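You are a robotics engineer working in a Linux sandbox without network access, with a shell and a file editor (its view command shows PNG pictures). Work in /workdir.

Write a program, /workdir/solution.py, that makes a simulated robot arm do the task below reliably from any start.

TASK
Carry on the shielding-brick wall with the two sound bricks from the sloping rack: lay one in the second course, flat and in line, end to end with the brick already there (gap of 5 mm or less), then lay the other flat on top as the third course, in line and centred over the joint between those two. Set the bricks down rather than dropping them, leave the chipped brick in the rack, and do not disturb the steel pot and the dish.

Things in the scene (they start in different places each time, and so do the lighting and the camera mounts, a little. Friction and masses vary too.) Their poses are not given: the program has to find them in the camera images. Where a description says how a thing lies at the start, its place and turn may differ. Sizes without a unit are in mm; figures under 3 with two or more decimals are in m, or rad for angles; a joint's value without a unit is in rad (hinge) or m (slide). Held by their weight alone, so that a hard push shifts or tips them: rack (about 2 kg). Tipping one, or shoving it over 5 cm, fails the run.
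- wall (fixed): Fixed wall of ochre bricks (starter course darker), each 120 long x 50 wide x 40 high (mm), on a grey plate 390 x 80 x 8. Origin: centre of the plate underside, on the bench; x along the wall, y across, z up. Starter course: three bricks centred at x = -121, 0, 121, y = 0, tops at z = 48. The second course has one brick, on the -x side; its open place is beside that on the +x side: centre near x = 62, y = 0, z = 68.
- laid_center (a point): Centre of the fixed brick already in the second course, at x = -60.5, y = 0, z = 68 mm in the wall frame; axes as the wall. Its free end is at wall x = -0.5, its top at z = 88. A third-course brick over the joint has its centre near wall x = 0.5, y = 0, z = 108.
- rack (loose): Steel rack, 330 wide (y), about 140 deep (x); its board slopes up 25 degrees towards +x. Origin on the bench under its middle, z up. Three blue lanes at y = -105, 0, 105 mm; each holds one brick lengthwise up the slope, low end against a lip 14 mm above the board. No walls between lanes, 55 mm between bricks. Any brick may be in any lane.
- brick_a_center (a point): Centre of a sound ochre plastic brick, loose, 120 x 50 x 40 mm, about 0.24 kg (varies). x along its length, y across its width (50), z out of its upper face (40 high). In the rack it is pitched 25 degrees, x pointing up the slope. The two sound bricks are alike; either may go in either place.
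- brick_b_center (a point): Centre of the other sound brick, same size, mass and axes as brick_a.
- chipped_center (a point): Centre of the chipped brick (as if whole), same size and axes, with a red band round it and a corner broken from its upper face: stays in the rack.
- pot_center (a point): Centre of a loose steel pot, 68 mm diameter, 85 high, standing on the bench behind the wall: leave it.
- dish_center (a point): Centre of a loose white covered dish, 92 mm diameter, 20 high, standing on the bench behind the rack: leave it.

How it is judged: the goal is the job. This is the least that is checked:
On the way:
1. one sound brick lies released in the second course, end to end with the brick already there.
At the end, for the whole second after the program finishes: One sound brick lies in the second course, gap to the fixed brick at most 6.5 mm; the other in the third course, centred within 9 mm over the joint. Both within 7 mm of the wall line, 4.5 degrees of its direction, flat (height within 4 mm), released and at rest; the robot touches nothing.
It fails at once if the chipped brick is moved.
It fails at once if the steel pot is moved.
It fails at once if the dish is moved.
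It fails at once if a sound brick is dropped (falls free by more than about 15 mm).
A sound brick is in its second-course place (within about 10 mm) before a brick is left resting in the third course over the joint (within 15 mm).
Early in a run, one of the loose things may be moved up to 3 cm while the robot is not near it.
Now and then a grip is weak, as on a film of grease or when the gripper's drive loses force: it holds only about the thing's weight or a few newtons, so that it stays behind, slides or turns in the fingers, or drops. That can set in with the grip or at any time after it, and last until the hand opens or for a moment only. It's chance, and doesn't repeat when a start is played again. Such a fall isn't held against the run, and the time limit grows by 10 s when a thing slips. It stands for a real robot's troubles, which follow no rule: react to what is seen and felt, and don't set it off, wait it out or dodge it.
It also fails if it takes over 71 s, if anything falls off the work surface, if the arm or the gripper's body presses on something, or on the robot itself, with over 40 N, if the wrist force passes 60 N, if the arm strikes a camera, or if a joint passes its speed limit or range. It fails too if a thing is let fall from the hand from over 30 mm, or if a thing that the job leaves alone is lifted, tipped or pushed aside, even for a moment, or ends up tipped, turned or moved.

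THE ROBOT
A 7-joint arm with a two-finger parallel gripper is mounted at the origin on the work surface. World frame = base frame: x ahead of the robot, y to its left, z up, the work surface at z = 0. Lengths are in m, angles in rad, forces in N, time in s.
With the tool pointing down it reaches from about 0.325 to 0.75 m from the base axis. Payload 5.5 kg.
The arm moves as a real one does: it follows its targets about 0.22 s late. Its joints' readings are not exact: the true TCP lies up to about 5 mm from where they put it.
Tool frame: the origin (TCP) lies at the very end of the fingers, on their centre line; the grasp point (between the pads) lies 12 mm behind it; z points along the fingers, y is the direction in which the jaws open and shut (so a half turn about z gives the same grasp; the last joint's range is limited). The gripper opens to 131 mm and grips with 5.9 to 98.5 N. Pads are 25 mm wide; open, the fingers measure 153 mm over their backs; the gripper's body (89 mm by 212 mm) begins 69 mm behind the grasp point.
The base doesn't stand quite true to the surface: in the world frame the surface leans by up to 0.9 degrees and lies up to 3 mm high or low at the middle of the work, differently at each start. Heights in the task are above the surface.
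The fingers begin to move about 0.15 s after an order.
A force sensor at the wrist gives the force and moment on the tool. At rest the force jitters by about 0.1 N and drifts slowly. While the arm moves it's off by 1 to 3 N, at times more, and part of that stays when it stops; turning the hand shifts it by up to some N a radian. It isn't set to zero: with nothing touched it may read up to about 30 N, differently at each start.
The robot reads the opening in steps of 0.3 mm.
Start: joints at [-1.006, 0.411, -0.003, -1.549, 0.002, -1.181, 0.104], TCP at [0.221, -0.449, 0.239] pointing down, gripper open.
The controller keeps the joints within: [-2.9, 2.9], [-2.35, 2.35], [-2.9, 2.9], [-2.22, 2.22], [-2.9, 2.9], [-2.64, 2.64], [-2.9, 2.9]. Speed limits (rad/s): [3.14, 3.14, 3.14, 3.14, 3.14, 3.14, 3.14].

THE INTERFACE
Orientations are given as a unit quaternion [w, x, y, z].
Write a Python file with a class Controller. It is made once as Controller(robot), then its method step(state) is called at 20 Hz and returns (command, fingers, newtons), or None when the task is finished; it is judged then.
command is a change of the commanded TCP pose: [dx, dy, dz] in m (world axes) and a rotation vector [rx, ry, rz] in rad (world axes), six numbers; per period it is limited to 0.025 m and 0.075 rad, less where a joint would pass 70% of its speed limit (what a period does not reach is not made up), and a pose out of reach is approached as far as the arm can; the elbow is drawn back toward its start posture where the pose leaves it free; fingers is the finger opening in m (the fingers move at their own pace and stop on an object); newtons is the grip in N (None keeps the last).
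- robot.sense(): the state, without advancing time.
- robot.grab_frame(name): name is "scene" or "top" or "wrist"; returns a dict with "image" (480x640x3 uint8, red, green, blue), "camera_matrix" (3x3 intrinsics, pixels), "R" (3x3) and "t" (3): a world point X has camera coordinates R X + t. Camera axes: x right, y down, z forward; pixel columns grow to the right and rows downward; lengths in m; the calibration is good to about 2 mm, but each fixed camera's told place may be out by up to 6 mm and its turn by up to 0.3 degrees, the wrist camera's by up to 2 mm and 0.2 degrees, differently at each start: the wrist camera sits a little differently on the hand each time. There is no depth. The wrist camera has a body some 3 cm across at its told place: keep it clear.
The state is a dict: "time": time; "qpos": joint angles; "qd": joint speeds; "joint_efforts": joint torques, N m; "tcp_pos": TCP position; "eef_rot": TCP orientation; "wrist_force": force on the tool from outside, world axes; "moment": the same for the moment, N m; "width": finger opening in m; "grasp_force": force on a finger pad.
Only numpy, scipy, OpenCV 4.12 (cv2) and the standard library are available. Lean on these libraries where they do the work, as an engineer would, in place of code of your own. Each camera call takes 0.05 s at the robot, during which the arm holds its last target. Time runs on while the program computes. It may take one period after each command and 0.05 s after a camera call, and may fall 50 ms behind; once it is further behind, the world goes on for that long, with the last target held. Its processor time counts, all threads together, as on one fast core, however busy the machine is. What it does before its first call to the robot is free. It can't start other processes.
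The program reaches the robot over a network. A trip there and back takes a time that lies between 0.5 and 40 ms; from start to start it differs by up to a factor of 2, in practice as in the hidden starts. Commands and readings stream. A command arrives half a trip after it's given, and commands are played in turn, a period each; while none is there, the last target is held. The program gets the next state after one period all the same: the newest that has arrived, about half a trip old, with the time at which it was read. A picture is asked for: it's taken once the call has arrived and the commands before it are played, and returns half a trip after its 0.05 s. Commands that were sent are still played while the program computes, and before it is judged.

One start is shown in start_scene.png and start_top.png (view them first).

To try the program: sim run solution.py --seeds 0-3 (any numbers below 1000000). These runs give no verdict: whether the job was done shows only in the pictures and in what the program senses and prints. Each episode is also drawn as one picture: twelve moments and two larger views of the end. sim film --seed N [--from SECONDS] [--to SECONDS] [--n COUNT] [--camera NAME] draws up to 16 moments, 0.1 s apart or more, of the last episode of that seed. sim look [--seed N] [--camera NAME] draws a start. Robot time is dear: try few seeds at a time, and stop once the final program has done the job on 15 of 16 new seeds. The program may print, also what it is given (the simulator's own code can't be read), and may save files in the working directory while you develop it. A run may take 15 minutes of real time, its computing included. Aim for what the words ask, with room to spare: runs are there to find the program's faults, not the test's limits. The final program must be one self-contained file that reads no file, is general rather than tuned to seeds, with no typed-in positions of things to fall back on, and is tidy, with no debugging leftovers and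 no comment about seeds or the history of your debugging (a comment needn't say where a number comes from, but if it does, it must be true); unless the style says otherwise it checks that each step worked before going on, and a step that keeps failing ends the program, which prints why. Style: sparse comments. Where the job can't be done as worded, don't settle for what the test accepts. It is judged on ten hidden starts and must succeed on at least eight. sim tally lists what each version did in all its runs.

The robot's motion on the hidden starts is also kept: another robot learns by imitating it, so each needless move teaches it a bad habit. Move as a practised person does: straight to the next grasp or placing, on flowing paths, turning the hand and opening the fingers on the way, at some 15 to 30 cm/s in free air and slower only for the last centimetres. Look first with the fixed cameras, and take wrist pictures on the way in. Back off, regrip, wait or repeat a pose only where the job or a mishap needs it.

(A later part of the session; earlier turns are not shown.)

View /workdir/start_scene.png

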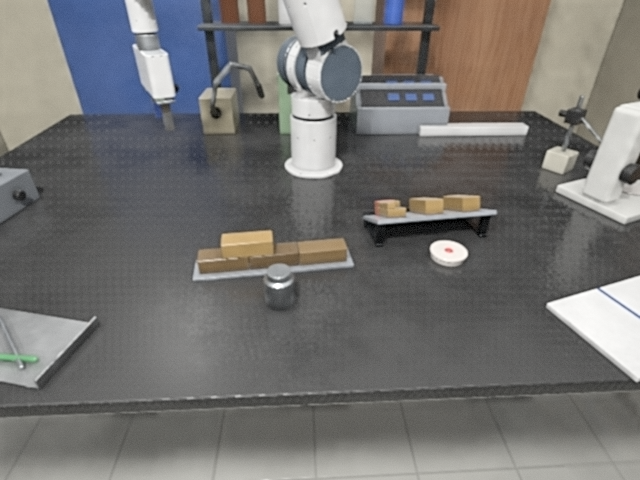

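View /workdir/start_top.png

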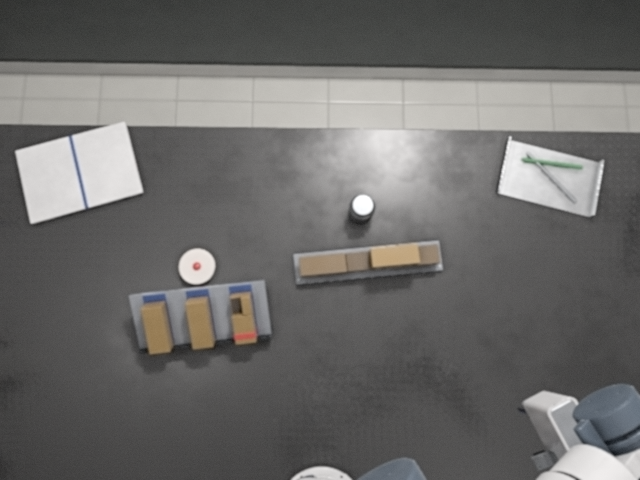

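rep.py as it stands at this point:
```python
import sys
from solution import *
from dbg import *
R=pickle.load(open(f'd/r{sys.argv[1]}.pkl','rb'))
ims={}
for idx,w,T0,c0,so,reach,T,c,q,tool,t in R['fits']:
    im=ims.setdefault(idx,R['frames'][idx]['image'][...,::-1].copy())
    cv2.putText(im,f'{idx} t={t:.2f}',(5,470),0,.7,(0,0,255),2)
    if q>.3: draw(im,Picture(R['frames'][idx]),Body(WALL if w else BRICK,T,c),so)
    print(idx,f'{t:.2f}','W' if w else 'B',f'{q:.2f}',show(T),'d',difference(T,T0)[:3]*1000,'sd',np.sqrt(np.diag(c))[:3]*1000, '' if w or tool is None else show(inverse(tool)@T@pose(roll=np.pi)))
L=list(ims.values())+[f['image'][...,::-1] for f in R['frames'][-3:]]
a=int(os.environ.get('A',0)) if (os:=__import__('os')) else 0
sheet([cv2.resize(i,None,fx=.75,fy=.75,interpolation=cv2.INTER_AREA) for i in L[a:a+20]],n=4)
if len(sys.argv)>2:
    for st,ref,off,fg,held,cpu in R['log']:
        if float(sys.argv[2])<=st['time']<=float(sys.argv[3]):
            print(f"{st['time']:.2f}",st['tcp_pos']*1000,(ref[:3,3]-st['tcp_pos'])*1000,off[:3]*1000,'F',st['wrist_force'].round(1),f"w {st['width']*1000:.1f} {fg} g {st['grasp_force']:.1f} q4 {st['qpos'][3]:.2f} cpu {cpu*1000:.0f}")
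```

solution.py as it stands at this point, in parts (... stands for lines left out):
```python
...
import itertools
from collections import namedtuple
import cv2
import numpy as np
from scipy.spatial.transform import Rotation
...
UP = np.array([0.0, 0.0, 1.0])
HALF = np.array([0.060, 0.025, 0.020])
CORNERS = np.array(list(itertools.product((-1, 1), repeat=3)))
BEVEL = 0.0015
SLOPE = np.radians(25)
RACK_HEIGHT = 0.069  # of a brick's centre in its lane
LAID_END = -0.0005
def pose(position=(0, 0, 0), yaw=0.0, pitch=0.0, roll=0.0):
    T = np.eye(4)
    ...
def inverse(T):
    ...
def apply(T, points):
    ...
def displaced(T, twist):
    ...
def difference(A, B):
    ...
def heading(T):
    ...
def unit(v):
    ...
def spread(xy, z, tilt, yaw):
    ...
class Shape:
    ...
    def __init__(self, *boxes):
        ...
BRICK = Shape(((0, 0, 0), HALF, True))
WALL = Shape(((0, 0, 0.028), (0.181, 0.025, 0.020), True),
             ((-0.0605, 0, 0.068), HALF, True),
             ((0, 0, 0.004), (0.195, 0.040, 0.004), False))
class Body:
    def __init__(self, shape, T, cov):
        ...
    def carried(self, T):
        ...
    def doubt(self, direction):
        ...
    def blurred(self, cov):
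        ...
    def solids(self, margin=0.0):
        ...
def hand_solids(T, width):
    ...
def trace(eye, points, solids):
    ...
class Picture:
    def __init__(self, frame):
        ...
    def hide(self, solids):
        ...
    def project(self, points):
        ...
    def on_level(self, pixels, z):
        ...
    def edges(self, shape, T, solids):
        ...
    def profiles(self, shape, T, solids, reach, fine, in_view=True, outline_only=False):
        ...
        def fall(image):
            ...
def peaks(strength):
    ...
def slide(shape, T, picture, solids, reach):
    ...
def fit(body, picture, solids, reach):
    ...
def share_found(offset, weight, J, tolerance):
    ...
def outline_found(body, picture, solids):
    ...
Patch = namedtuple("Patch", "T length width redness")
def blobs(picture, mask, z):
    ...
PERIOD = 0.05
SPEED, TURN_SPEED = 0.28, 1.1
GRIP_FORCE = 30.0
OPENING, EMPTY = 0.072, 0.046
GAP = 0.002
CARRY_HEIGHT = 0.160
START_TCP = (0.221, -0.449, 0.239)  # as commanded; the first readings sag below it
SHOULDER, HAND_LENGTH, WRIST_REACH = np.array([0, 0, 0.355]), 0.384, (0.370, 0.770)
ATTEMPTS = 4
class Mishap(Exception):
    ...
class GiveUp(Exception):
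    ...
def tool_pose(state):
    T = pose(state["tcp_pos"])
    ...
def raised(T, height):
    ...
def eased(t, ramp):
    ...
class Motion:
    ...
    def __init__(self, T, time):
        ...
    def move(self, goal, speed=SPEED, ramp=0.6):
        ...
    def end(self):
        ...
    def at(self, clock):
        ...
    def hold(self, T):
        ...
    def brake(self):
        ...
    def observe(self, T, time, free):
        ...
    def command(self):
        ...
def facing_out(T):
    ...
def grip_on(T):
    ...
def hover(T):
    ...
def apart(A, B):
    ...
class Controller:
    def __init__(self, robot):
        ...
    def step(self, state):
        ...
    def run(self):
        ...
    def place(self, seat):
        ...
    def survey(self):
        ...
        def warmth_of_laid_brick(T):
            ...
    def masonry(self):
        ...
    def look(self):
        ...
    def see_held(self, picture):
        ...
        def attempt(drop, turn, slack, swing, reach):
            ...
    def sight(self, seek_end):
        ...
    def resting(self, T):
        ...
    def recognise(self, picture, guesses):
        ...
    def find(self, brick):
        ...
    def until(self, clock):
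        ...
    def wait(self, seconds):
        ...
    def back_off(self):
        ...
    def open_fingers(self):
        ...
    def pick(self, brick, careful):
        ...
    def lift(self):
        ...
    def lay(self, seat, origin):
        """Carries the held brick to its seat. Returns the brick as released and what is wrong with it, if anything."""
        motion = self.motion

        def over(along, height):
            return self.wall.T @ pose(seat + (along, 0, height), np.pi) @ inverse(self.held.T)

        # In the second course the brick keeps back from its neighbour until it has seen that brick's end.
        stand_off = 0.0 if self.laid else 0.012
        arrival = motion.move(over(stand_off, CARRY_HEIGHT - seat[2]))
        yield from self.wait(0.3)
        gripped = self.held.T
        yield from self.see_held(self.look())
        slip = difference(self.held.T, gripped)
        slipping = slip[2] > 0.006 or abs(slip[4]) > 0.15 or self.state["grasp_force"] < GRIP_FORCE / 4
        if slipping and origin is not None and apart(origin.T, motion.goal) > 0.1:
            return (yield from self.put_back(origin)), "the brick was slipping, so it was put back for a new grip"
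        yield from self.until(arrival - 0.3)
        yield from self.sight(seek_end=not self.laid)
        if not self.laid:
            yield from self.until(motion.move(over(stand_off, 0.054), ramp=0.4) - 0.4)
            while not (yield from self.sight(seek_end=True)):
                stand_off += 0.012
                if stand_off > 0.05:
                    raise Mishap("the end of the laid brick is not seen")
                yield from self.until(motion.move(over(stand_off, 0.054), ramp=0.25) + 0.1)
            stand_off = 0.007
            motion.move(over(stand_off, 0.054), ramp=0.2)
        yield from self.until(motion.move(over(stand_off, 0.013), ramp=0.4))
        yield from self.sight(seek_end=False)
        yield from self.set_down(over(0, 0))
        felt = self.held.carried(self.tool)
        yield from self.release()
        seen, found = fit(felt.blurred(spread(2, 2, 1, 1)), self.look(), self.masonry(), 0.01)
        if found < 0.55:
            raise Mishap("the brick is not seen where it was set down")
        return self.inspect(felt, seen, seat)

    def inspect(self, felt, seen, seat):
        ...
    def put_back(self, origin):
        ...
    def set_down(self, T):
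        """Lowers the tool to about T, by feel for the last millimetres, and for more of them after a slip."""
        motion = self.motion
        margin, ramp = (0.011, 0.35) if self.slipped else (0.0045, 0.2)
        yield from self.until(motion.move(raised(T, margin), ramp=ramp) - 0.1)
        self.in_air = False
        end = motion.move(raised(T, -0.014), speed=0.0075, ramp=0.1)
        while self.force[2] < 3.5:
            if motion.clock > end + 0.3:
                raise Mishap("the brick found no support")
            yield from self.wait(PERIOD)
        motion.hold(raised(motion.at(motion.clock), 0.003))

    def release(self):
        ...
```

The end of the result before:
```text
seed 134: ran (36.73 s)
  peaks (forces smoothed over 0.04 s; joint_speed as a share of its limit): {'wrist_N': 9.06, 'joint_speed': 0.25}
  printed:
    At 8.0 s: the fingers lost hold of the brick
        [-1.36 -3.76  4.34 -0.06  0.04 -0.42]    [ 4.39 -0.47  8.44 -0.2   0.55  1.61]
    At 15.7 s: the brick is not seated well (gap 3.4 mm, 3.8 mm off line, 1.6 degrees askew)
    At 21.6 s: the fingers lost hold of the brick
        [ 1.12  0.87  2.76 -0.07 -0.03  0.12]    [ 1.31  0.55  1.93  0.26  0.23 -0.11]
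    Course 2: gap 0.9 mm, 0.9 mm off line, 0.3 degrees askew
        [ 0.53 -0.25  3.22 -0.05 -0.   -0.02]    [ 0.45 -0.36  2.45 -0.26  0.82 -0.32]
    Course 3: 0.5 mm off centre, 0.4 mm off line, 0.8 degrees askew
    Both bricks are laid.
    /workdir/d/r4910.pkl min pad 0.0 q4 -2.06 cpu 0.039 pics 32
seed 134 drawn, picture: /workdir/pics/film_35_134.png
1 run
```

```bash
cd /workdir; python3 rep.py 4910 | cut -c1-190 | sed -n 7,24p;  python3 rep.py 4910 13.5 15.4 | grep ' F '
```

View /workdir/T.png

```text
6 6.26 B 0.72 [ 597.55 -203.98  155.75  -82.23   -0.17    0.11] d [ 0.04 -0.05  0.06] sd [0.29 0.2  0.81] [ 2.49 -2.46 -9.52  0.07 12.96  0.09]
6 6.26 W 1.00 [ 608.77 -273.96  -10.01   96.66    0.02    0.64] d [ 0.03  2.25 -2.18] sd [0.19 0.79 0.96] 
7 7.97 B 0.00 [508.75  29.4   65.57  -9.75 -23.42  -0.05] d [0. 0. 0.] sd [20. 20. 15.] [-210.68   60.59  155.6   -79.02   26.55  -13.6 ]
7 8.07 B 0.00 [508.75  29.4   65.57  -9.75 -23.42  -0.05] d [0. 0. 0.] sd [20. 20. 15.] [-210.68   60.59  155.6   -79.02   26.55  -13.6 ]
7 8.12 B 0.63 [ 602.77 -210.93   72.09  -82.96   -3.22   -4.38] d [ 1.1  -5.75  4.09] sd [0.39 0.36 1.11] [31.76 -3.53 94.36 -0.06 15.88 -4.31]
7 8.17 B 1.00 [ 601.13 -204.96   61.    -83.38   -0.65    0.22] d [ -1.64   5.96 -11.09] sd [0.27 0.54 1.5 ] [ 28.23  -2.65 106.52   0.37  13.31   0.39]
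8 9.22 B 1.00 [ 600.9  -204.61   60.02  -83.57    0.68   -0.15] d [-0.23  0.35 -0.98] sd [0.21 0.33 0.87] [22.09  0.09 88.41  0.28 11.72 -0.28]
9 9.72 B 1.00 [ 600.86 -204.64   60.1   -83.52    0.81   -0.22] d [-0.04 -0.03  0.08] sd [0.21 0.3  0.77] [20.93 -0.54 76.67  0.03 12.25 -0.18]
10 12.67 B 0.90 [ 602.43 -205.23  125.72  -83.42    1.02   -0.3 ] d [2.41 0.09 1.28] sd [0.3  0.23 0.88] [  0.57  -2.39 -10.52   0.01  12.67   0.06]
11 13.28 B 0.90 [ 604.4  -202.71  156.96  -83.51    0.77   -0.36] d [ 0.12 -0.06  0.32] sd [0.25 0.19 0.72] [  0.57  -2.51 -10.85   0.04  12.58   0.08]
11 13.28 W 0.93 [ 608.83 -273.83   -9.89   96.67   -0.02    0.6 ] d [0.06 0.13 0.12] sd [0.18 0.81 1.04] 
12 13.68 B 0.90 [ 606.74 -199.17  149.75  -83.26    0.34   -0.2 ] d [ 0.06 -0.03  0.16] sd [0.22 0.17 0.66] [  0.57  -2.56 -11.02   0.07  12.53   0.09]
12 13.68 W 0.95 [ 608.54 -273.96  -10.04   96.67   -0.04    0.57] d [-0.29 -0.13 -0.16] sd [0.19 0.81 1.03] 
13 14.47 B 0.71 [ 601.14 -204.57   76.05  -83.19    0.09   -0.72] d [ 0.03 -0.04  0.14] sd [0.2  0.16 0.5 ] [  0.58  -2.59 -11.17   0.04  12.51   0.07]
13 14.47 W 0.97 [ 608.91 -273.54  -10.43   96.7    -0.11    0.48] d [ 0.37  0.42 -0.39] sd [0.15 0.76 0.71] 
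14 15.68 B 0.96 [ 602.43 -216.94   66.11  -83.5     0.66    1.12] d [ 3.98 -5.33  4.06] sd [0.32 0.56 1.22] [ 6.79 -4.51 -3.74  0.37 12.04  2.1 ]
15 16.68 B 0.98 [ 602.37 -217.34   67.62  -83.25    0.06    1.32] d [-0.07 -0.4   1.51] sd [0.3  0.76 1.53] [21.56  0.09 73.26 -0.25 13.36  0.59]
16 17.18 B 0.98 [ 602.59 -217.47   67.74  -83.24   -0.2     1.19] d [ 0.23 -0.14  0.11] sd [0.29 0.71 1.4 ] [19.34  5.87 68.7  -0.08 13.46 -0.62]
13.53 [ 603.43 -196.93  144.02] [ -2.61  -1.08 -13.28] [-0.24  0.07  0.16] F [-34.5 -31.7  -4. ] w 50.0 0.0 g 30.0 q4 -1.07 cpu 0
13.57 [ 603.81 -196.62  143.19] [ -3.33  -1.41 -16.91] [-0.14  0.14  0.27] F [-34.2 -31.9  -4.3] w 50.0 0.0 g 30.0 q4 -1.07 cpu 0
13.62 [ 604.06 -196.35  141.77] [ -3.95  -1.7  -20.35] [-0.05  0.2   0.37] F [-33.9 -31.3  -3.9] w 50.0 0.0 g 30.0 q4 -1.08 cpu 0
13.68 [ 603.79 -196.49  139.15] [ -4.16  -1.74 -24.32] [-0.    0.23  0.42] F [-34.1 -31.2  -3.1] w 50.0 0.0 g 30.0 q4 -1.08 cpu 35
13.78 [ 601.62 -197.36  130.75] [ -2.38  -1.75 -22.59] [0.01 0.23 0.44] F [-34.7 -31.6  -4.4] w 50.0 0.0 g 30.0 q4 -1.09 cpu 0
13.82 [ 600.64 -197.5   126.63] [ -1.69  -3.18 -25.23] [0.01 0.24 0.46] F [-34.4 -32.2  -4.8] w 50.0 0.0 g 30.0 q4 -1.10 cpu 1
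13.88 [ 600.46 -197.76  122.7 ] [ -1.65  -4.13 -26.41] [0.01 0.25 0.47] F [-33.8 -32.1  -4.4] w 50.0 0.0 g 30.0 q4 -1.10 cpu 0
13.93 [ 600.45 -198.16  118.15] [ -1.73  -4.61 -26.99] [0.02 0.25 0.48] F [-34.2 -32.3  -3.8] w 50.0 0.0 g 30.0 q4 -1.11 cpu 0
13.97 [ 600.07 -198.7   112.77] [ -1.42  -4.49 -26.74] [0.02 0.25 0.48] F [-33.3 -31.8  -3.2] w 50.0 0.0 g 30.0 q4 -1.11 cpu 0
14.03 [ 599.42 -199.48  107.02] [ -0.83  -3.78 -26.11] [0.02 0.25 0.47] F [-34.6 -31.8  -4.1] w 50.0 0.0 g 30.0 q4 -1.12 cpu 0
14.07 [ 598.96 -200.17  101.32] [ -0.42  -3.09 -25.46] [0.02 0.26 0.46] F [-34.1 -32.6  -4.7] w 50.0 0.0 g 30.0 q4 -1.12 cpu 0
14.12 [ 598.85 -200.52   95.85] [ -0.35  -2.74 -24.63] [0.02 0.27 0.45] F [-34.6 -31.7  -5.2] w 50.0 0.0 g 30.0 q4 -1.13 cpu 0
14.18 [ 598.86 -200.75   90.57] [ -0.4   -2.52 -23.28] [0.02 0.27 0.43] F [-34.4 -31.4  -5.2] w 50.0 0.0 g 30.0 q4 -1.13 cpu 0
14.22 [ 598.8  -201.09   85.43] [ -0.37  -2.18 -21.18] [0.02 0.28 0.41] F [-34.8 -31.7  -4.7] w 50.0 0.0 g 30.0 q4 -1.13 cpu 0
14.28 [ 598.64 -201.45   80.47] [ -0.24  -1.81 -18.3 ] [0.02 0.29 0.4 ] F [-34.5 -31.8  -4.5] w 50.0 0.0 g 30.0 q4 -1.14 cpu 0
14.32 [ 598.47 -201.66   75.8 ] [ -0.07  -1.61 -14.83] [0.02 0.3  0.38] F [-34.3 -31.7  -4.7] w 50.0 0.0 g 30.0 q4 -1.14 cpu 0
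14.38 [ 598.3  -201.74   71.61] [  0.09  -1.53 -11.13] [0.01 0.32 0.35] F [-34.  -32.   -4.9] w 50.0 0.0 g 30.0 q4 -1.14 cpu 0
14.43 [ 598.16 -201.81   68.08] [ 0.23 -1.45 -7.67] [0.01 0.33 0.32] F [-34.1 -32.   -4.9] w 50.0 0.0 g 30.0 q4 -1.15 cpu 0
14.47 [ 598.07 -201.92   65.31] [ 0.35 -1.55 -5.18] [-0.    0.36  0.28] F [-34.4 -32.   -5. ] w 50.0 0.0 g 30.0 q4 -1.15 cpu 24
14.57 [ 598.15 -202.1    62.09] [ 0.42 -2.46 -3.45] [-0.01  0.39  0.22] F [-34.2 -31.7  -4.8] w 50.0 0.0 g 30.0 q4 -1.15 cpu 0
14.62 [ 598.3  -202.2    61.35] [ 0.54 -4.35 -5.43] [-0.02  0.45  0.14] F [-34.4 -31.7  -5. ] w 50.0 0.0 g 30.0 q4 -1.15 cpu 0
14.68 [ 598.5  -202.44   60.86] [ 0.55 -5.66 -7.06] [-0.01  0.51  0.07] F [-34.2 -31.6  -4.5] w 50.0 0.0 g 30.0 q4 -1.15 cpu 1
14.72 [ 598.64 -203.13   60.22] [ 0.56 -6.1  -7.94] [0.   0.54 0.03] F [-34.  -31.7  -4.5] w 50.0 0.0 g 30.0 q4 -1.15 cpu 0
14.78 [ 598.32 -204.17   58.89] [ 0.96 -5.58 -7.41] [-0.01  0.55  0.02] F [-34.1 -31.9  -5. ] w 50.0 0.0 g 30.0 q4 -1.15 cpu 0
14.82 [ 597.43 -205.43   56.81] [ 1.86 -4.41 -5.75] [-0.01  0.55  0.02] F [-34.2 -31.8  -4.7] w 50.0 0.0 g 30.0 q4 -1.15 cpu 0
14.88 [ 596.32 -206.77   54.49] [ 2.97 -3.08 -3.81] [-0.01  0.55  0.02] F [-34.4 -32.3  -4.9] w 50.0 0.0 g 30.0 q4 -1.15 cpu 0
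14.93 [ 595.39 -207.99   52.46] [ 3.9  -1.85 -2.15] [-0.01  0.55  0.02] F [-34.8 -32.1  -4.7] w 50.0 0.0 g 30.0 q4 -1.15 cpu 0
14.97 [ 595.36 -208.94   51.33] [ 3.93 -0.91  1.98] [-0.01  0.55  0.02] F [-35.9 -30.2   0.1] w 50.0 0.072 g 30.0 q4 -1.15 cpu 0
15.03 [ 596.1  -209.86   51.16] [3.19 0.02 2.15] [-0.01  0.55  0.02] F [-35.  -31.3  -0.3] w 50.0 0.072 g 30.0 q4 -1.15 cpu 0
15.07 [ 596.74 -210.46   51.08] [2.55 0.62 2.23] [-0.01  0.55  0.02] F [-34.4 -30.7   0.4] w 50.0 0.072 g 30.0 q4 -1.15 cpu 0
15.12 [ 597.09 -210.98   51.09] [2.2  1.13 2.22] [-0.01  0.55  0.02] F [-33.8 -31.9  -4.4] w 50.0 0.072 g 30.0 q4 -1.15 cpu 0
15.18 [ 597.4  -211.47   51.39] [1.89 1.62 1.92] [-0.01  0.55  0.02] F [-34.2 -31.6  -2.1] w 54.9 0.072 g 0.0 q4 -1.14 cpu 0
15.22 [ 597.85 -211.88   51.75] [1.44 2.04 1.67] [-0.01  0.55  0.02] F [-34.1 -31.9  -1.7] w 64.2 0.072 g 0.0 q4 -1.14 cpu 0
15.28 [ 597.97 -211.96   51.75] [1.32 2.11 2.39] [-0.01  0.55  0.02] F [-34.1 -31.7  -2.1] w 69.3 0.072 g 0.0 q4 -1.14 cpu 0
15.32 [ 598.17 -211.7    51.73] [1.12 1.86 4.2 ] [-0.01  0.55  0.02] F [-34.4 -31.5  -2.1] w 71.0 0.072 g 0.0 q4 -1.14 cpu 1
15.38 [ 598.58 -211.27   51.83] [0.71 1.42 7.29] [-0.01  0.55  0.02] F [-34.  -31.4  -1.8] w 71.8 0.072 g 0.0 q4 -1.14 cpu 0
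```

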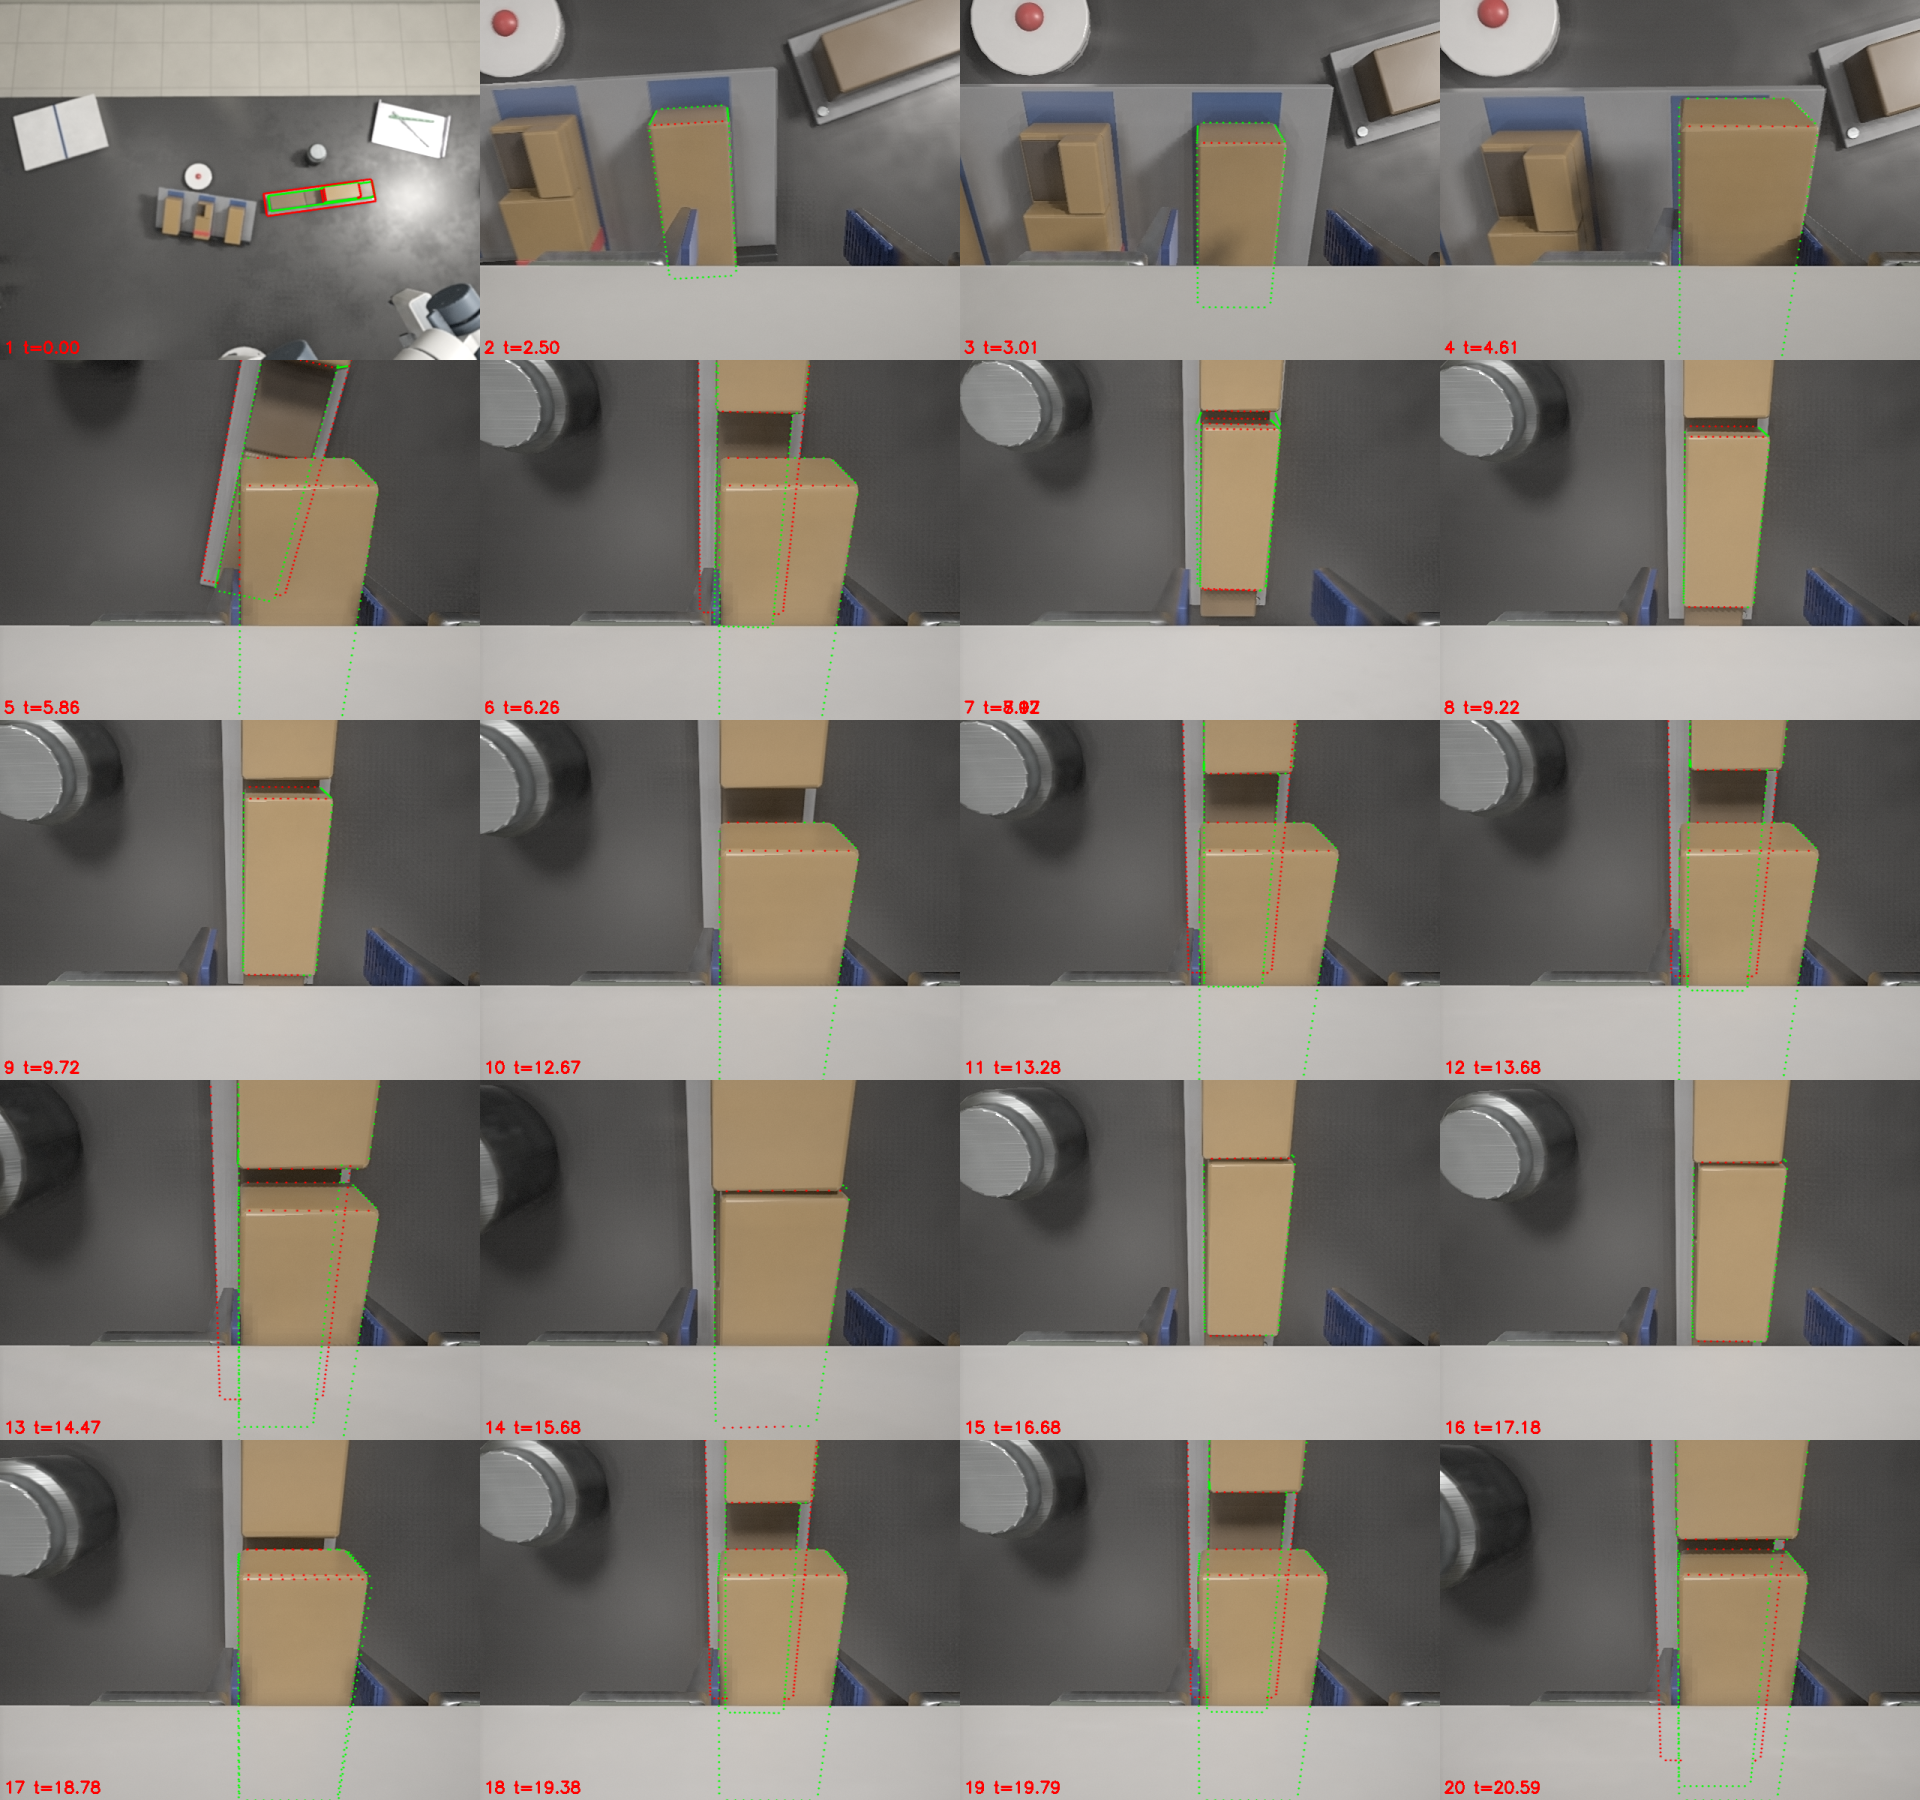

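```bash
cd /workdir; python3 - <<'E'
s=open('ctl.py').read()
def R(a,b):
    global s
    assert a in s,a; s=s.replace(a,b)
R('''            stand_off = 0.007
            motion.move(over(stand_off, 0.054), ramp=0.2)
''','''            motion.move(over(0.010, 0.054), ramp=0.2)
            stand_off = 0.002
''')
R("over(stand_off, 0.013), ramp=0.4)","over(stand_off, 0.014), ramp=0.4)")
R("(0.011, 0.35) if self.slipped else (0.0045, 0.2)","(0.012, 0.35) if self.slipped else (0.006, 0.2)")
R("felt.blurred(spread(2, 2, 1, 1))","Body(BRICK, felt.T, spread(2, 0.7, 0.7, 1))")
open('ctl.py','w').write(s)
E
cat vis.py ctl.py > solution.py; cat solution.py hook.py > dev.py; sim run dev.py --seeds 134,14,15; awk 'length>120{print FILENAME": "FNR}' solution.py; sed -n '/^PERIOD/,$p' solution.py
```

```text
seed 134: ran (18.68 s)
  peaks (forces smoothed over 0.04 s; joint_speed as a share of its limit): {'wrist_N': 7.39, 'joint_speed': 0.25}
  printed:
        [-0.31 -0.32  5.25  0.01 -0.04  0.01]    [ 2.02 -0.09  4.14 -0.09  0.59  0.38]
    Course 2: gap 2.3 mm, 0.3 mm off line, 0.6 degrees askew
        [ 0.17 -0.44  5.09 -0.04 -0.03 -0.04]    [ 0.77 -0.37  4.94  0.32  0.23 -0.01]
    Course 3: 0.8 mm off centre, 0.4 mm off line, 0.3 degrees askew
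    Both bricks are laid.
    /workdir/d/r4910.pkl min pad 29.9 q4 -2.06 cpu 0.04 pics 15
seed 14: ran (22.24 s)
  peaks (forces smoothed over 0.04 s; joint_speed as a share of its limit): {'wrist_N': 9.99, 'joint_speed': 0.2}
  printed:
        [ 0.03 -0.42  0.54 -0.05 -0.08 -0.03]    [-0.36 -0.09  0.63 -0.19 -0.17  0.07]
    Course 2: gap 2.4 mm, 0.4 mm off line, 0.2 degrees askew
        [-0.15 -0.5   1.64 -0.03  0.04 -0.1 ]    [-0.12 -0.28  1.67 -0.06  0.04  0.03]
    Course 3: 0.2 mm off centre, 0.5 mm off line, 0.1 degrees askew
    Both bricks are laid.
    /workdir/d/r6455.pkl min pad 30.0 q4 -2.09 cpu 0.041 pics 15
seed 15: ran (20.4 s)
  peaks (forces smoothed over 0.04 s; joint_speed as a share of its limit): {'wrist_N': 12.26, 'joint_speed': 0.31}
  printed:
        [ 0.41 -0.1   3.42  0.03 -0.1   0.07]    [ 3.14  0.21  3.89 -0.19 -0.18 -0.09]
    Course 2: gap 1.6 mm, 0.2 mm off line, 0.2 degrees askew
        [ 0.41 -0.29  2.6   0.03 -0.07 -0.01]    [ 0.39  1.09  3.01 -0.41  0.46 -0.2 ]
    Course 3: 0.4 mm off centre, 1.1 mm off line, 0.5 degrees askew
    Both bricks are laid.
    /workdir/d/r262.pkl min pad 29.6 q4 -1.59 cpu 0.031 pics 15
seed 14 drawn, picture: /workdir/pics/film_38_14.png
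seed 15 drawn, picture: /workdir/pics/film_38_15.png
seed 134 drawn, picture: /workdir/pics/film_38_134.png
3 run
PERIOD = 0.05
SPEED, TURN_SPEED = 0.28, 1.1
GRIP_FORCE = 30.0
OPENING, EMPTY = 0.072, 0.046
GAP = 0.002
CARRY_HEIGHT = 0.160
START_TCP = (0.221, -0.449, 0.239)  # as commanded; the first readings sag below it
SHOULDER, HAND_LENGTH, WRIST_REACH = np.array([0, 0, 0.355]), 0.384, (0.370, 0.770)
ATTEMPTS = 4


class Mishap(Exception):
    """A step did not work and has to be tried again."""


class GiveUp(Exception):
    """The job cannot be finished."""


def tool_pose(state):
    T = pose(state["tcp_pos"])
    T[:3, :3] = Rotation.from_quat(np.roll(state["eef_rot"], -1)).as_matrix()
    return T


def raised(T, height):
    return pose(height * UP) @ T


def eased(t, ramp):
    """Distance covered at time t by a speed that rises smoothly to 1 within ramp."""
    u = np.clip(t / ramp, 0, 1)
    return ramp * (u ** 3 - u ** 4 / 2) + max(t - ramp, 0)


class Motion:
    """The tool's path as a sum of smooth strokes, which may overlap and so round its corners."""

    def __init__(self, T, time):
        self.clock, self.paused, self.strokes = 0.0, 0.0, []
        self.base = self.goal = self.sent = self.expected = T
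        self.history, self.time = [(time, T)], time
        self.offset, self.speed = np.zeros(6), 0.0

    def move(self, goal, speed=SPEED, ramp=0.6):
        """Adds a stroke from the present goal to the new one; returns the clock at its end."""
        twist = difference(goal, self.goal)
        cruise = max(np.linalg.norm(twist[:3]) / speed, np.linalg.norm(twist[3:]) / TURN_SPEED, ramp)
        self.strokes.append((self.clock, cruise, ramp, twist))
        self.goal = goal
        return self.clock + cruise + ramp

    def end(self):
        return max([start + cruise + ramp for start, cruise, ramp, _ in self.strokes] + [self.clock])

    def at(self, clock):
        T = self.base
        for start, cruise, ramp, twist in self.strokes:
            T = displaced(T, twist * (eased(clock - start, ramp) - eased(clock - start - cruise, ramp)) / cruise)
        return T

    def hold(self, T):
        self.base = self.goal = T
        self.strokes = []

    def brake(self):
        now = self.at(self.clock)
        velocity = difference(self.at(self.clock + PERIOD), now) / PERIOD
        self.strokes = [(self.clock - 0.3, 0.3, 0.3, 0.3 * velocity)]
        self.base, self.goal = displaced(now, -0.15 * velocity), displaced(now, 0.15 * velocity)

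    def observe(self, T, time, free):
        """Learns the offset between commands and readings, allowing for the arm's lag."""
        while len(self.history) > 1 and self.history[1][0] <= time - 0.14:
            self.history.pop(0)
        lag = difference(self.history[0][1], self.expected)
        self.expected = displaced(self.expected, lag * (1 - np.exp((self.time - time) / 0.14)))
        self.time, self.speed = time, np.linalg.norm(lag[:3]) / 0.16
        if free:
            gain = 0.1 / (1 + (self.speed / 0.03) ** 2)
            self.offset += gain * (difference(T, self.expected) - self.offset)

    def command(self):
        catch_up = min(self.paused, PERIOD / 3)
        self.clock, self.paused = self.clock + PERIOD + catch_up, self.paused - catch_up
        target = self.at(self.clock)
        if self.end() <= self.clock:
            self.hold(target)
        twist = difference(displaced(target, -self.offset), self.sent)
        twist /= max(1, np.linalg.norm(twist[:3]) / 0.024, np.linalg.norm(twist[3:]) / 0.072)
        self.sent = displaced(self.sent, twist)
        self.history.append((self.time, self.sent))
        return twist


def facing_out(T):
    """The same brick, with its x axis at the end that the last joint can turn the camera to."""
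    return T if -2.0 < heading(T) < np.pi - 2.0 else T @ pose(yaw=np.pi)


def grip_on(T):
    """Tool pose in the brick's frame, leaning so that the camera sees the brick's end and the arm has room."""
    on_bench = T[2, 3] < 0.04  # there a high, upright grip keeps the gripper's body above the pot
    leans = [3, 13, 22, -12] if on_bench else [13, 17, 21, 25, 29, 33, 0]
    for lean in np.radians(leans):
        grip = pose((0, 0, 0.008 if on_bench else 0.002), pitch=lean, roll=np.pi) @ pose((0, 0, 0.012))
        if WRIST_REACH[0] < np.linalg.norm(apply(T @ grip, -HAND_LENGTH * UP) - SHOULDER) < WRIST_REACH[1]:
            return grip
    raise GiveUp("the brick is out of reach")


def hover(T):
    return raised(T, max(0.09, 0.145 - T[2, 3]))


def apart(A, B):
    return np.linalg.norm(A[:2, 3] - B[:2, 3])


class Controller:
    def __init__(self, robot):
        self.robot = robot
        self.state = robot.sense()
        self.tool = tool_pose(self.state)
        self.home = pose(START_TCP, heading(self.tool), roll=np.pi)
        self.motion = Motion(self.home, self.state["time"])
        self.fingers, self.in_air = self.state["width"], True
        self.idle_force = np.array(self.state["wrist_force"])
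        self.held, self.last_seen, self.slipped, self.laid = None, None, False, []
        self.job = self.run()

    def step(self, state):
        self.state, self.tool = state, tool_pose(state)
        self.motion.observe(self.tool, state["time"], self.in_air)
        self.force = state["wrist_force"] - self.idle_force
        if self.in_air:
            self.idle_force += 0.1 * np.clip(self.force, -3, 3)
        try:
            next(self.job)
        except StopIteration:
            return None
        except GiveUp as reason:
            print("Stopped:", reason)
            return None
        return self.motion.command(), self.fingers, GRIP_FORCE

    def run(self):
        self.mount = inverse(self.tool) @ Picture(self.robot.grab_frame("wrist")).T
        self.survey()
        first = yield from self.place(np.array([LAID_END + GAP + HALF[0], 0, 0.068]))
        joint = (LAID_END + (inverse(self.wall.T) @ first.T)[0, 3] - HALF[0]) / 2
        self.laid.append(first)
        yield from self.place(np.array([joint, 0, 0.108]))
        while self.motion.strokes:
            yield
        print("Both bricks are laid.")

    def place(self, seat):
        """Takes the next sound brick to its seat (wall frame), trying again after a mishap."""
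        brick, lost = self.sound.pop(0), False
        for _ in range(ATTEMPTS):
            try:
                if lost:
                    brick = yield from self.find(brick)
                origin = None
                if self.held is None:
                    origin = brick = yield from self.pick(brick, careful=lost)
                    yield from self.lift()
                brick, trouble = yield from self.lay(seat, origin)
                if not trouble:
                    return brick
                lost = False
            except Mishap as mishap:
                trouble = str(mishap)
                yield from self.back_off()
                lost = self.held is None
            print(f"At {self.state['time']:.1f} s: {trouble}")
        raise GiveUp(f"no success in {ATTEMPTS} tries; last, {trouble}")

    # Seeing

    def survey(self):
        """Finds the wall and the bricks in the rack with the top camera."""
        self.first_view = top = Picture(self.robot.grab_frame("top"))
        for level in (16, 12, 21, 9, 27):
            patches = blobs(top, top.warmth > level, RACK_HEIGHT)
            walls = [p.T for p in patches if 0.33 < p.length < 0.42 and p.width < 0.1]
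            bricks = [p for p in patches if 0.09 < p.length < 0.16 and 0.035 < p.width < 0.085]
            bricks.sort(key=lambda p: p.redness)
            if len(walls) == 1 and len(bricks) == 3 and bricks[2].redness > bricks[1].redness + 15:
                break
        else:
            raise GiveUp("the top camera does not show a wall, two sound bricks and a chipped one")

        def warmth_of_laid_brick(T):
            pixels = top.project(apply(T, np.linspace((-0.1, 0, 0.088), (-0.02, 0, 0.088), 20)))[0].astype(int)
            return top.warmth[pixels[:, 1], pixels[:, 0]].mean()

        T = max((raised(walls[0], -RACK_HEIGHT) @ pose(yaw=a) for a in (0, np.pi)), key=warmth_of_laid_brick)
        self.wall = fit(Body(WALL, T, spread(10, 1, 0.2, 3)), top, [], 0.015)[0].blurred(spread(7, 4, 0.5, 0.4))
        centres = np.array([p.T[:3, 3] for p in bricks])
        row = np.linalg.svd(centres - centres.mean(0))[2][0]
        self.rack = pose(centres.mean(0), np.arctan(-row[0] / row[1]), -SLOPE)
        *sound, self.chipped = (Body(BRICK, pose(c, heading(self.rack), -SLOPE), spread(5, 1, 0.2, 1)) for c in centres)
        self.sound = sorted(sound, key=lambda b: apart(b.T, self.wall.T))

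    def masonry(self):
        return [solid for body in [self.wall] + self.laid for solid in body.solids()]

    def look(self):
        picture = Picture(self.robot.grab_frame("wrist"))
        self.motion.paused = PERIOD
        picture.tool = picture.T @ inverse(self.mount)
        picture.hide(hand_solids(picture.tool, self.state["width"]))
        return picture

    def see_held(self, picture):
        """Measures how the brick sits in the fingers, where it can only slide or turn between the pads.

        A slip is believed only if the brick's outline shows it: inner edges are too easily mistaken.
        """
        def attempt(drop, turn, slack, swing, reach):
            T = displaced(self.held.T, [0, 0, drop, 0, turn, 0])
            cov = self.held.cov + np.diag([slack, 0.0001, slack, 0.001, swing, 0.001]) ** 2
            brick, found = fit(Body(BRICK, T, cov).carried(picture.tool), picture, self.masonry(), reach)
            return brick, found, outline_found(brick, picture, self.masonry())

        brick, found, outline = attempt(0, 0, 0.0003, 0.002, 0.005)
        guesses = itertools.product((0, -0.3, 0.3, -0.6, 0.6), (0.004, 0.018))
        for k, (turn, drop) in enumerate(guesses):
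            if outline > 0.75 or (k > 0 and min(found, outline) > 0.55):
                break
            if k > 0:
                yield from self.wait(PERIOD)
            other = attempt(drop, turn, 0.01, 0.2, 0.02)
            if other[1] > max(found, 0.6) and other[2] > outline + 0.2:
                brick, found, outline = other
                self.slipped = True
        if max(found, outline) < 0.5:
            raise Mishap("the brick is not seen in the fingers")
        self.held = brick.carried(inverse(picture.tool))

    def sight(self, seek_end):
        """Measures the held brick and the wall in one picture. Tells whether the laid brick's end was seen."""
        picture = self.look()
        yield from self.see_held(picture)
        picture.hide(self.held.carried(picture.tool).solids(0.001))
        along, reach = (8, 0.03) if seek_end else (1.5, 0.005 if self.laid else 0.01)
        prior = self.wall.blurred(spread(along, 1 if self.laid else 3, 0.1, 0.15))
        wall, found = fit(prior, picture, [solid for brick in self.laid for solid in brick.solids()], reach)
        if found > 0.55:
            self.wall = wall
        return found > 0.55 and wall.doubt(wall.T[:3, 0]) < 0.0013

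    def resting(self, T):
        """The pose in which a brick above or near T would lie on the wall, the rack or the bench."""
        yaw = heading(facing_out(T))
        x, y, _ = apply(inverse(self.wall.T), T[:3, 3])
        if abs(x) < 0.19 and abs(y) < 0.035:
            return pose((*T[:2, 3], 0.108 if -0.125 < x < 0.125 * len(self.laid) else 0.068), yaw)
        x, y, _ = apply(inverse(self.rack), np.r_[T[:2, 3], RACK_HEIGHT])
        if -0.06 < x < 0.09 and abs(y) < 0.17:
            return self.rack @ pose((x / np.cos(SLOPE) ** 2, y, 0), yaw - heading(self.rack))
        return pose((*T[:2, 3], HALF[2]), yaw)

    def recognise(self, picture, guesses):
        """The stray brick that fits the picture best, or None."""
        best, best_found = None, 0.72
        for T in guesses:
            for _ in range(2):
                brick, found = fit(Body(BRICK, T, spread(20, 15, 10, 12)), picture, self.masonry(), 0.04)
                T = brick.T
                yield
            known = [self.chipped.T, self.wall.T @ pose((-0.0605, 0, 0.068))] + [b.T for b in self.sound + self.laid]
            other = any(np.linalg.norm(T[:3, 3] - K[:3, 3]) < 0.03 for K in known)
            if found > best_found and not other and np.trace(brick.cov[:3, :3]) < 0.005 ** 2:
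                best, best_found = T, found
            if best_found > 0.9:
                break
        return best

    def find(self, brick):
        """Finds a brick that was lost: first below the hand, else with the top camera."""
        guesses = [brick.T] + ([] if self.last_seen is None else [self.resting(self.last_seen)])
        T = yield from self.recognise(self.look(), guesses)
        if T is None:
            yield from self.until(self.motion.move(self.home) + 0.2)
            top = Picture(self.robot.grab_frame("top"))
            changed = ((top.warmth > 20) & (top.warmth > self.first_view.warmth + 18)).astype(np.uint8)
            for laid in self.laid:
                top.hide(laid.solids(0.006))
            changed = cv2.morphologyEx(changed * top.free, cv2.MORPH_OPEN, np.ones((5, 5), np.uint8))
            patches = sorted(blobs(top, changed, 0.05), key=lambda p: -p.length * p.width)
            for spot in [self.resting(p.T) for p in patches[:2]] + [brick.T]:
                view = raised(spot @ grip_on(spot), max(0.12, 0.16 - spot[2, 3]))
                yield from self.until(self.motion.move(view) + 0.1)
                lies = [(0, 0), (0, np.pi / 2), (0.4, 0), (-0.4, 0)]
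                T = yield from self.recognise(self.look(), [spot @ pose(pitch=p, roll=r) for p, r in lies])
                if T is not None:
                    break
            else:
                raise GiveUp("the lost brick cannot be found")
        if T[2, 2] < 0.7:
            raise GiveUp("the brick lies on its side or end, and this program cannot turn it over")
        return Body(BRICK, facing_out(T), spread(2, 2, 2, 1))

    # Moving

    def until(self, clock):
        """Lets the motion run, watching for a lost brick or a knock."""
        while self.motion.clock < clock - 1e-6:
            yield
            if self.held is not None:
                self.last_seen = self.tool @ self.held.T
                if self.state["width"] < EMPTY or self.state["grasp_force"] < 0.2:
                    raise Mishap("the fingers lost hold of the brick")
            if self.in_air and np.linalg.norm(self.force) > 14:
                self.motion.hold(raised(self.tool, 0.005))
                raise Mishap("the hand met something")

    def wait(self, seconds):
        yield from self.until(self.motion.clock + seconds)

    def back_off(self):
        """Stops and rises clear, letting go unless a brick is in the air between the fingers."""
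        motion, self.in_air = self.motion, False
        if motion.at(motion.clock)[2, 3] < self.tool[2, 3] - 0.005:  # the lagging arm must not sink any further
            motion.hold(raised(self.tool, 0.02))
        else:
            motion.brake()
        if self.held is None or self.state["width"] < EMPTY:
            self.held = None
            yield from self.open_fingers()
        end = motion.move(raised(motion.goal, max(0, 0.17 - motion.goal[2, 3])), ramp=0.4)
        while motion.clock < end + 0.15:
            yield
        if self.state["width"] < EMPTY:
            self.held = None
            yield from self.open_fingers()
        self.in_air = True

    def open_fingers(self):
        self.fingers = OPENING
        for _ in range(30):
            yield
            if self.state["width"] > 0.058:
                return
        raise GiveUp("the fingers do not open")

    def pick(self, brick, careful):
        """Goes to the brick, correcting with two wrist pictures on the way in, and grips it across its middle."""
        motion, grip, expected = self.motion, grip_on(brick.T), brick.T
        self.fingers, self.last_seen, self.slipped = OPENING, None, False
        yield from self.until(motion.move(hover(brick.T @ grip)) - 0.2)
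        doubt = brick.cov + spread(15, 4, 1, 4)
        for _ in range(4):
            seen, found = fit(Body(BRICK, brick.T, doubt), self.look(), self.masonry(), 0.045)
            settled = found > 0.75 and apart(seen.T, brick.T) < 0.018
            if found > 0.55:
                brick = seen
                motion.move(hover(brick.T @ grip), ramp=0.3)
            if settled:
                break
            yield from self.wait(0.45)
        else:
            raise Mishap("the brick is not where it was expected")
        if apart(brick.T, self.chipped.T) < 0.045:
            raise GiveUp("the brick in view may be the chipped one")
        down = motion.move(brick.T @ grip, 0.05 if careful else SPEED, ramp=0.55)
        yield from self.wait(0.5)
        seen, found = fit(brick.blurred(spread(6, 2, 0.3, 1)), self.look(), self.masonry(), 0.02)
        if found > 0.7:
            brick = seen
            motion.move(brick.T @ grip, ramp=0.25)
        if not careful and self.sound and apart(expected, self.rack) < 0.15:
            for other in self.sound + [self.chipped]:
                other.T = pose(brick.T[:3, 3] - expected[:3, 3]) @ other.T
        yield from self.until(down)
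        motion.move(raised(motion.goal, 0.003), ramp=0.12)  # takes up the joints' slack, so the grip does not press
        yield
        self.fingers, self.in_air = 0.0, False
        for _ in range(20):
            yield
            if self.state["grasp_force"] > GRIP_FORCE / 2:
                break
        if abs(self.state["width"] - 2 * HALF[1]) > 0.005 or self.state["grasp_force"] < GRIP_FORCE / 2:
            raise Mishap("the fingers have no firm grip on the brick")
        T = inverse(self.tool) @ brick.T
        T = pose((T[0, 3], 0, T[2, 3]), pitch=np.arctan2(-T[2, 0], T[0, 0]), roll=np.pi)
        self.held = Body(BRICK, T, np.diag([0.002, 0.002, 0.002, 0.005, 0.015, 0.005]) ** 2)
        return brick

    def lift(self):
        T = self.tool @ self.held.T
        if T[2, 0] > SLOPE / 2:  # eases the brick off the lip, which would otherwise drag the rack
            self.motion.move(displaced(self.motion.goal, np.r_[0.008 * T[:3, 0], 0, 0, 0]), ramp=0.15)
        height = CARRY_HEIGHT - T[2, 3]
        yield from self.until(self.motion.move(raised(self.motion.goal, height), ramp=0.4) - 0.45)
        self.in_air = True

    def lay(self, seat, origin):
        """Carries the held brick to its seat. Returns the brick as released and what is wrong with it, if anything."""
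        motion = self.motion

        def over(along, height):
            return self.wall.T @ pose(seat + (along, 0, height), np.pi) @ inverse(self.held.T)

        # In the second course the brick keeps back from its neighbour until it has seen that brick's end.
        stand_off = 0.0 if self.laid else 0.012
        arrival = motion.move(over(stand_off, CARRY_HEIGHT - seat[2]))
        yield from self.wait(0.3)
        gripped = self.held.T
        yield from self.see_held(self.look())
        slip = difference(self.held.T, gripped)
        slipping = slip[2] > 0.006 or abs(slip[4]) > 0.15 or self.state["grasp_force"] < GRIP_FORCE / 4
        if slipping and origin is not None and apart(origin.T, motion.goal) > 0.1:
            return (yield from self.put_back(origin)), "the brick was slipping, so it was put back for a new grip"
        yield from self.until(arrival - 0.3)
        yield from self.sight(seek_end=not self.laid)
        if not self.laid:
            yield from self.until(motion.move(over(stand_off, 0.054), ramp=0.4) - 0.4)
            while not (yield from self.sight(seek_end=True)):
                stand_off += 0.012
                if stand_off > 0.05:
                    raise Mishap("the end of the laid brick is not seen")
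                yield from self.until(motion.move(over(stand_off, 0.054), ramp=0.25) + 0.1)
            motion.move(over(0.010, 0.054), ramp=0.2)
            stand_off = 0.002
        yield from self.until(motion.move(over(stand_off, 0.014), ramp=0.4))
        yield from self.sight(seek_end=False)
        yield from self.set_down(over(0, 0))
        felt = self.held.carried(self.tool)
        yield from self.release()
        seen, found = fit(Body(BRICK, felt.T, spread(2, 0.7, 0.7, 1)), self.look(), self.masonry(), 0.01)
        if found < 0.55:
            raise Mishap("the brick is not seen where it was set down")
        return self.inspect(felt, seen, seat)

    def inspect(self, felt, seen, seat):
        """Judges the seating by where the hand left the brick and by where it is then seen."""
        target = self.wall.T @ pose(seat, np.pi)
        errors = [difference(inverse(target) @ brick.T, np.eye(4)) for brick in (felt, seen)]
        along, across, height = np.abs(errors).max(0)[:3]
        askew, gap = np.abs(errors[1][3:]).max(), GAP - min(e[0] for e in errors)
        report = f"{along * 1000:.1f} mm off centre" if self.laid else f"gap {gap * 1000:.1f} mm"
        report += f", {across * 1000:.1f} mm off line, {np.degrees(askew):.1f} degrees askew"
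        if (along > 0.006 if self.laid else gap > 0.005) or across > 0.0045 or height > 0.008 or askew > 0.05:
            return seen, f"the brick is not seated well ({report})"
        print(f"Course {2 + len(self.laid)}: {report}")
        return felt, None

    def put_back(self, origin):
        self.motion.brake()
        spot = origin.T @ pose((0.003, 0, 0))
        yield from self.until(self.motion.move(raised(spot, 0.06) @ inverse(self.held.T), ramp=0.3) - 0.2)
        yield from self.see_held(self.look())
        yield from self.until(self.motion.move(raised(spot, 0.015) @ inverse(self.held.T), ramp=0.35))
        yield from self.see_held(self.look())
        yield from self.set_down(spot @ inverse(self.held.T))
        yield from self.release()
        return origin

    def set_down(self, T):
        """Lowers the tool to about T, by feel for the last millimetres, and for more of them after a slip."""
        motion = self.motion
        margin, ramp = (0.012, 0.35) if self.slipped else (0.006, 0.2)
        yield from self.until(motion.move(raised(T, margin), ramp=ramp) - 0.1)
        self.in_air = False
        end = motion.move(raised(T, -0.014), speed=0.0075, ramp=0.1)
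        while self.force[2] < 3.5:
            if motion.clock > end + 0.3:
                raise Mishap("the brick found no support")
            yield from self.wait(PERIOD)
        motion.hold(raised(motion.at(motion.clock), 0.003))

    def release(self):
        self.held = None
        yield from self.open_fingers()
        self.motion.move(raised(self.motion.goal, 0.085), ramp=0.45)
        yield from self.wait(0.45)
        self.in_air = True
```

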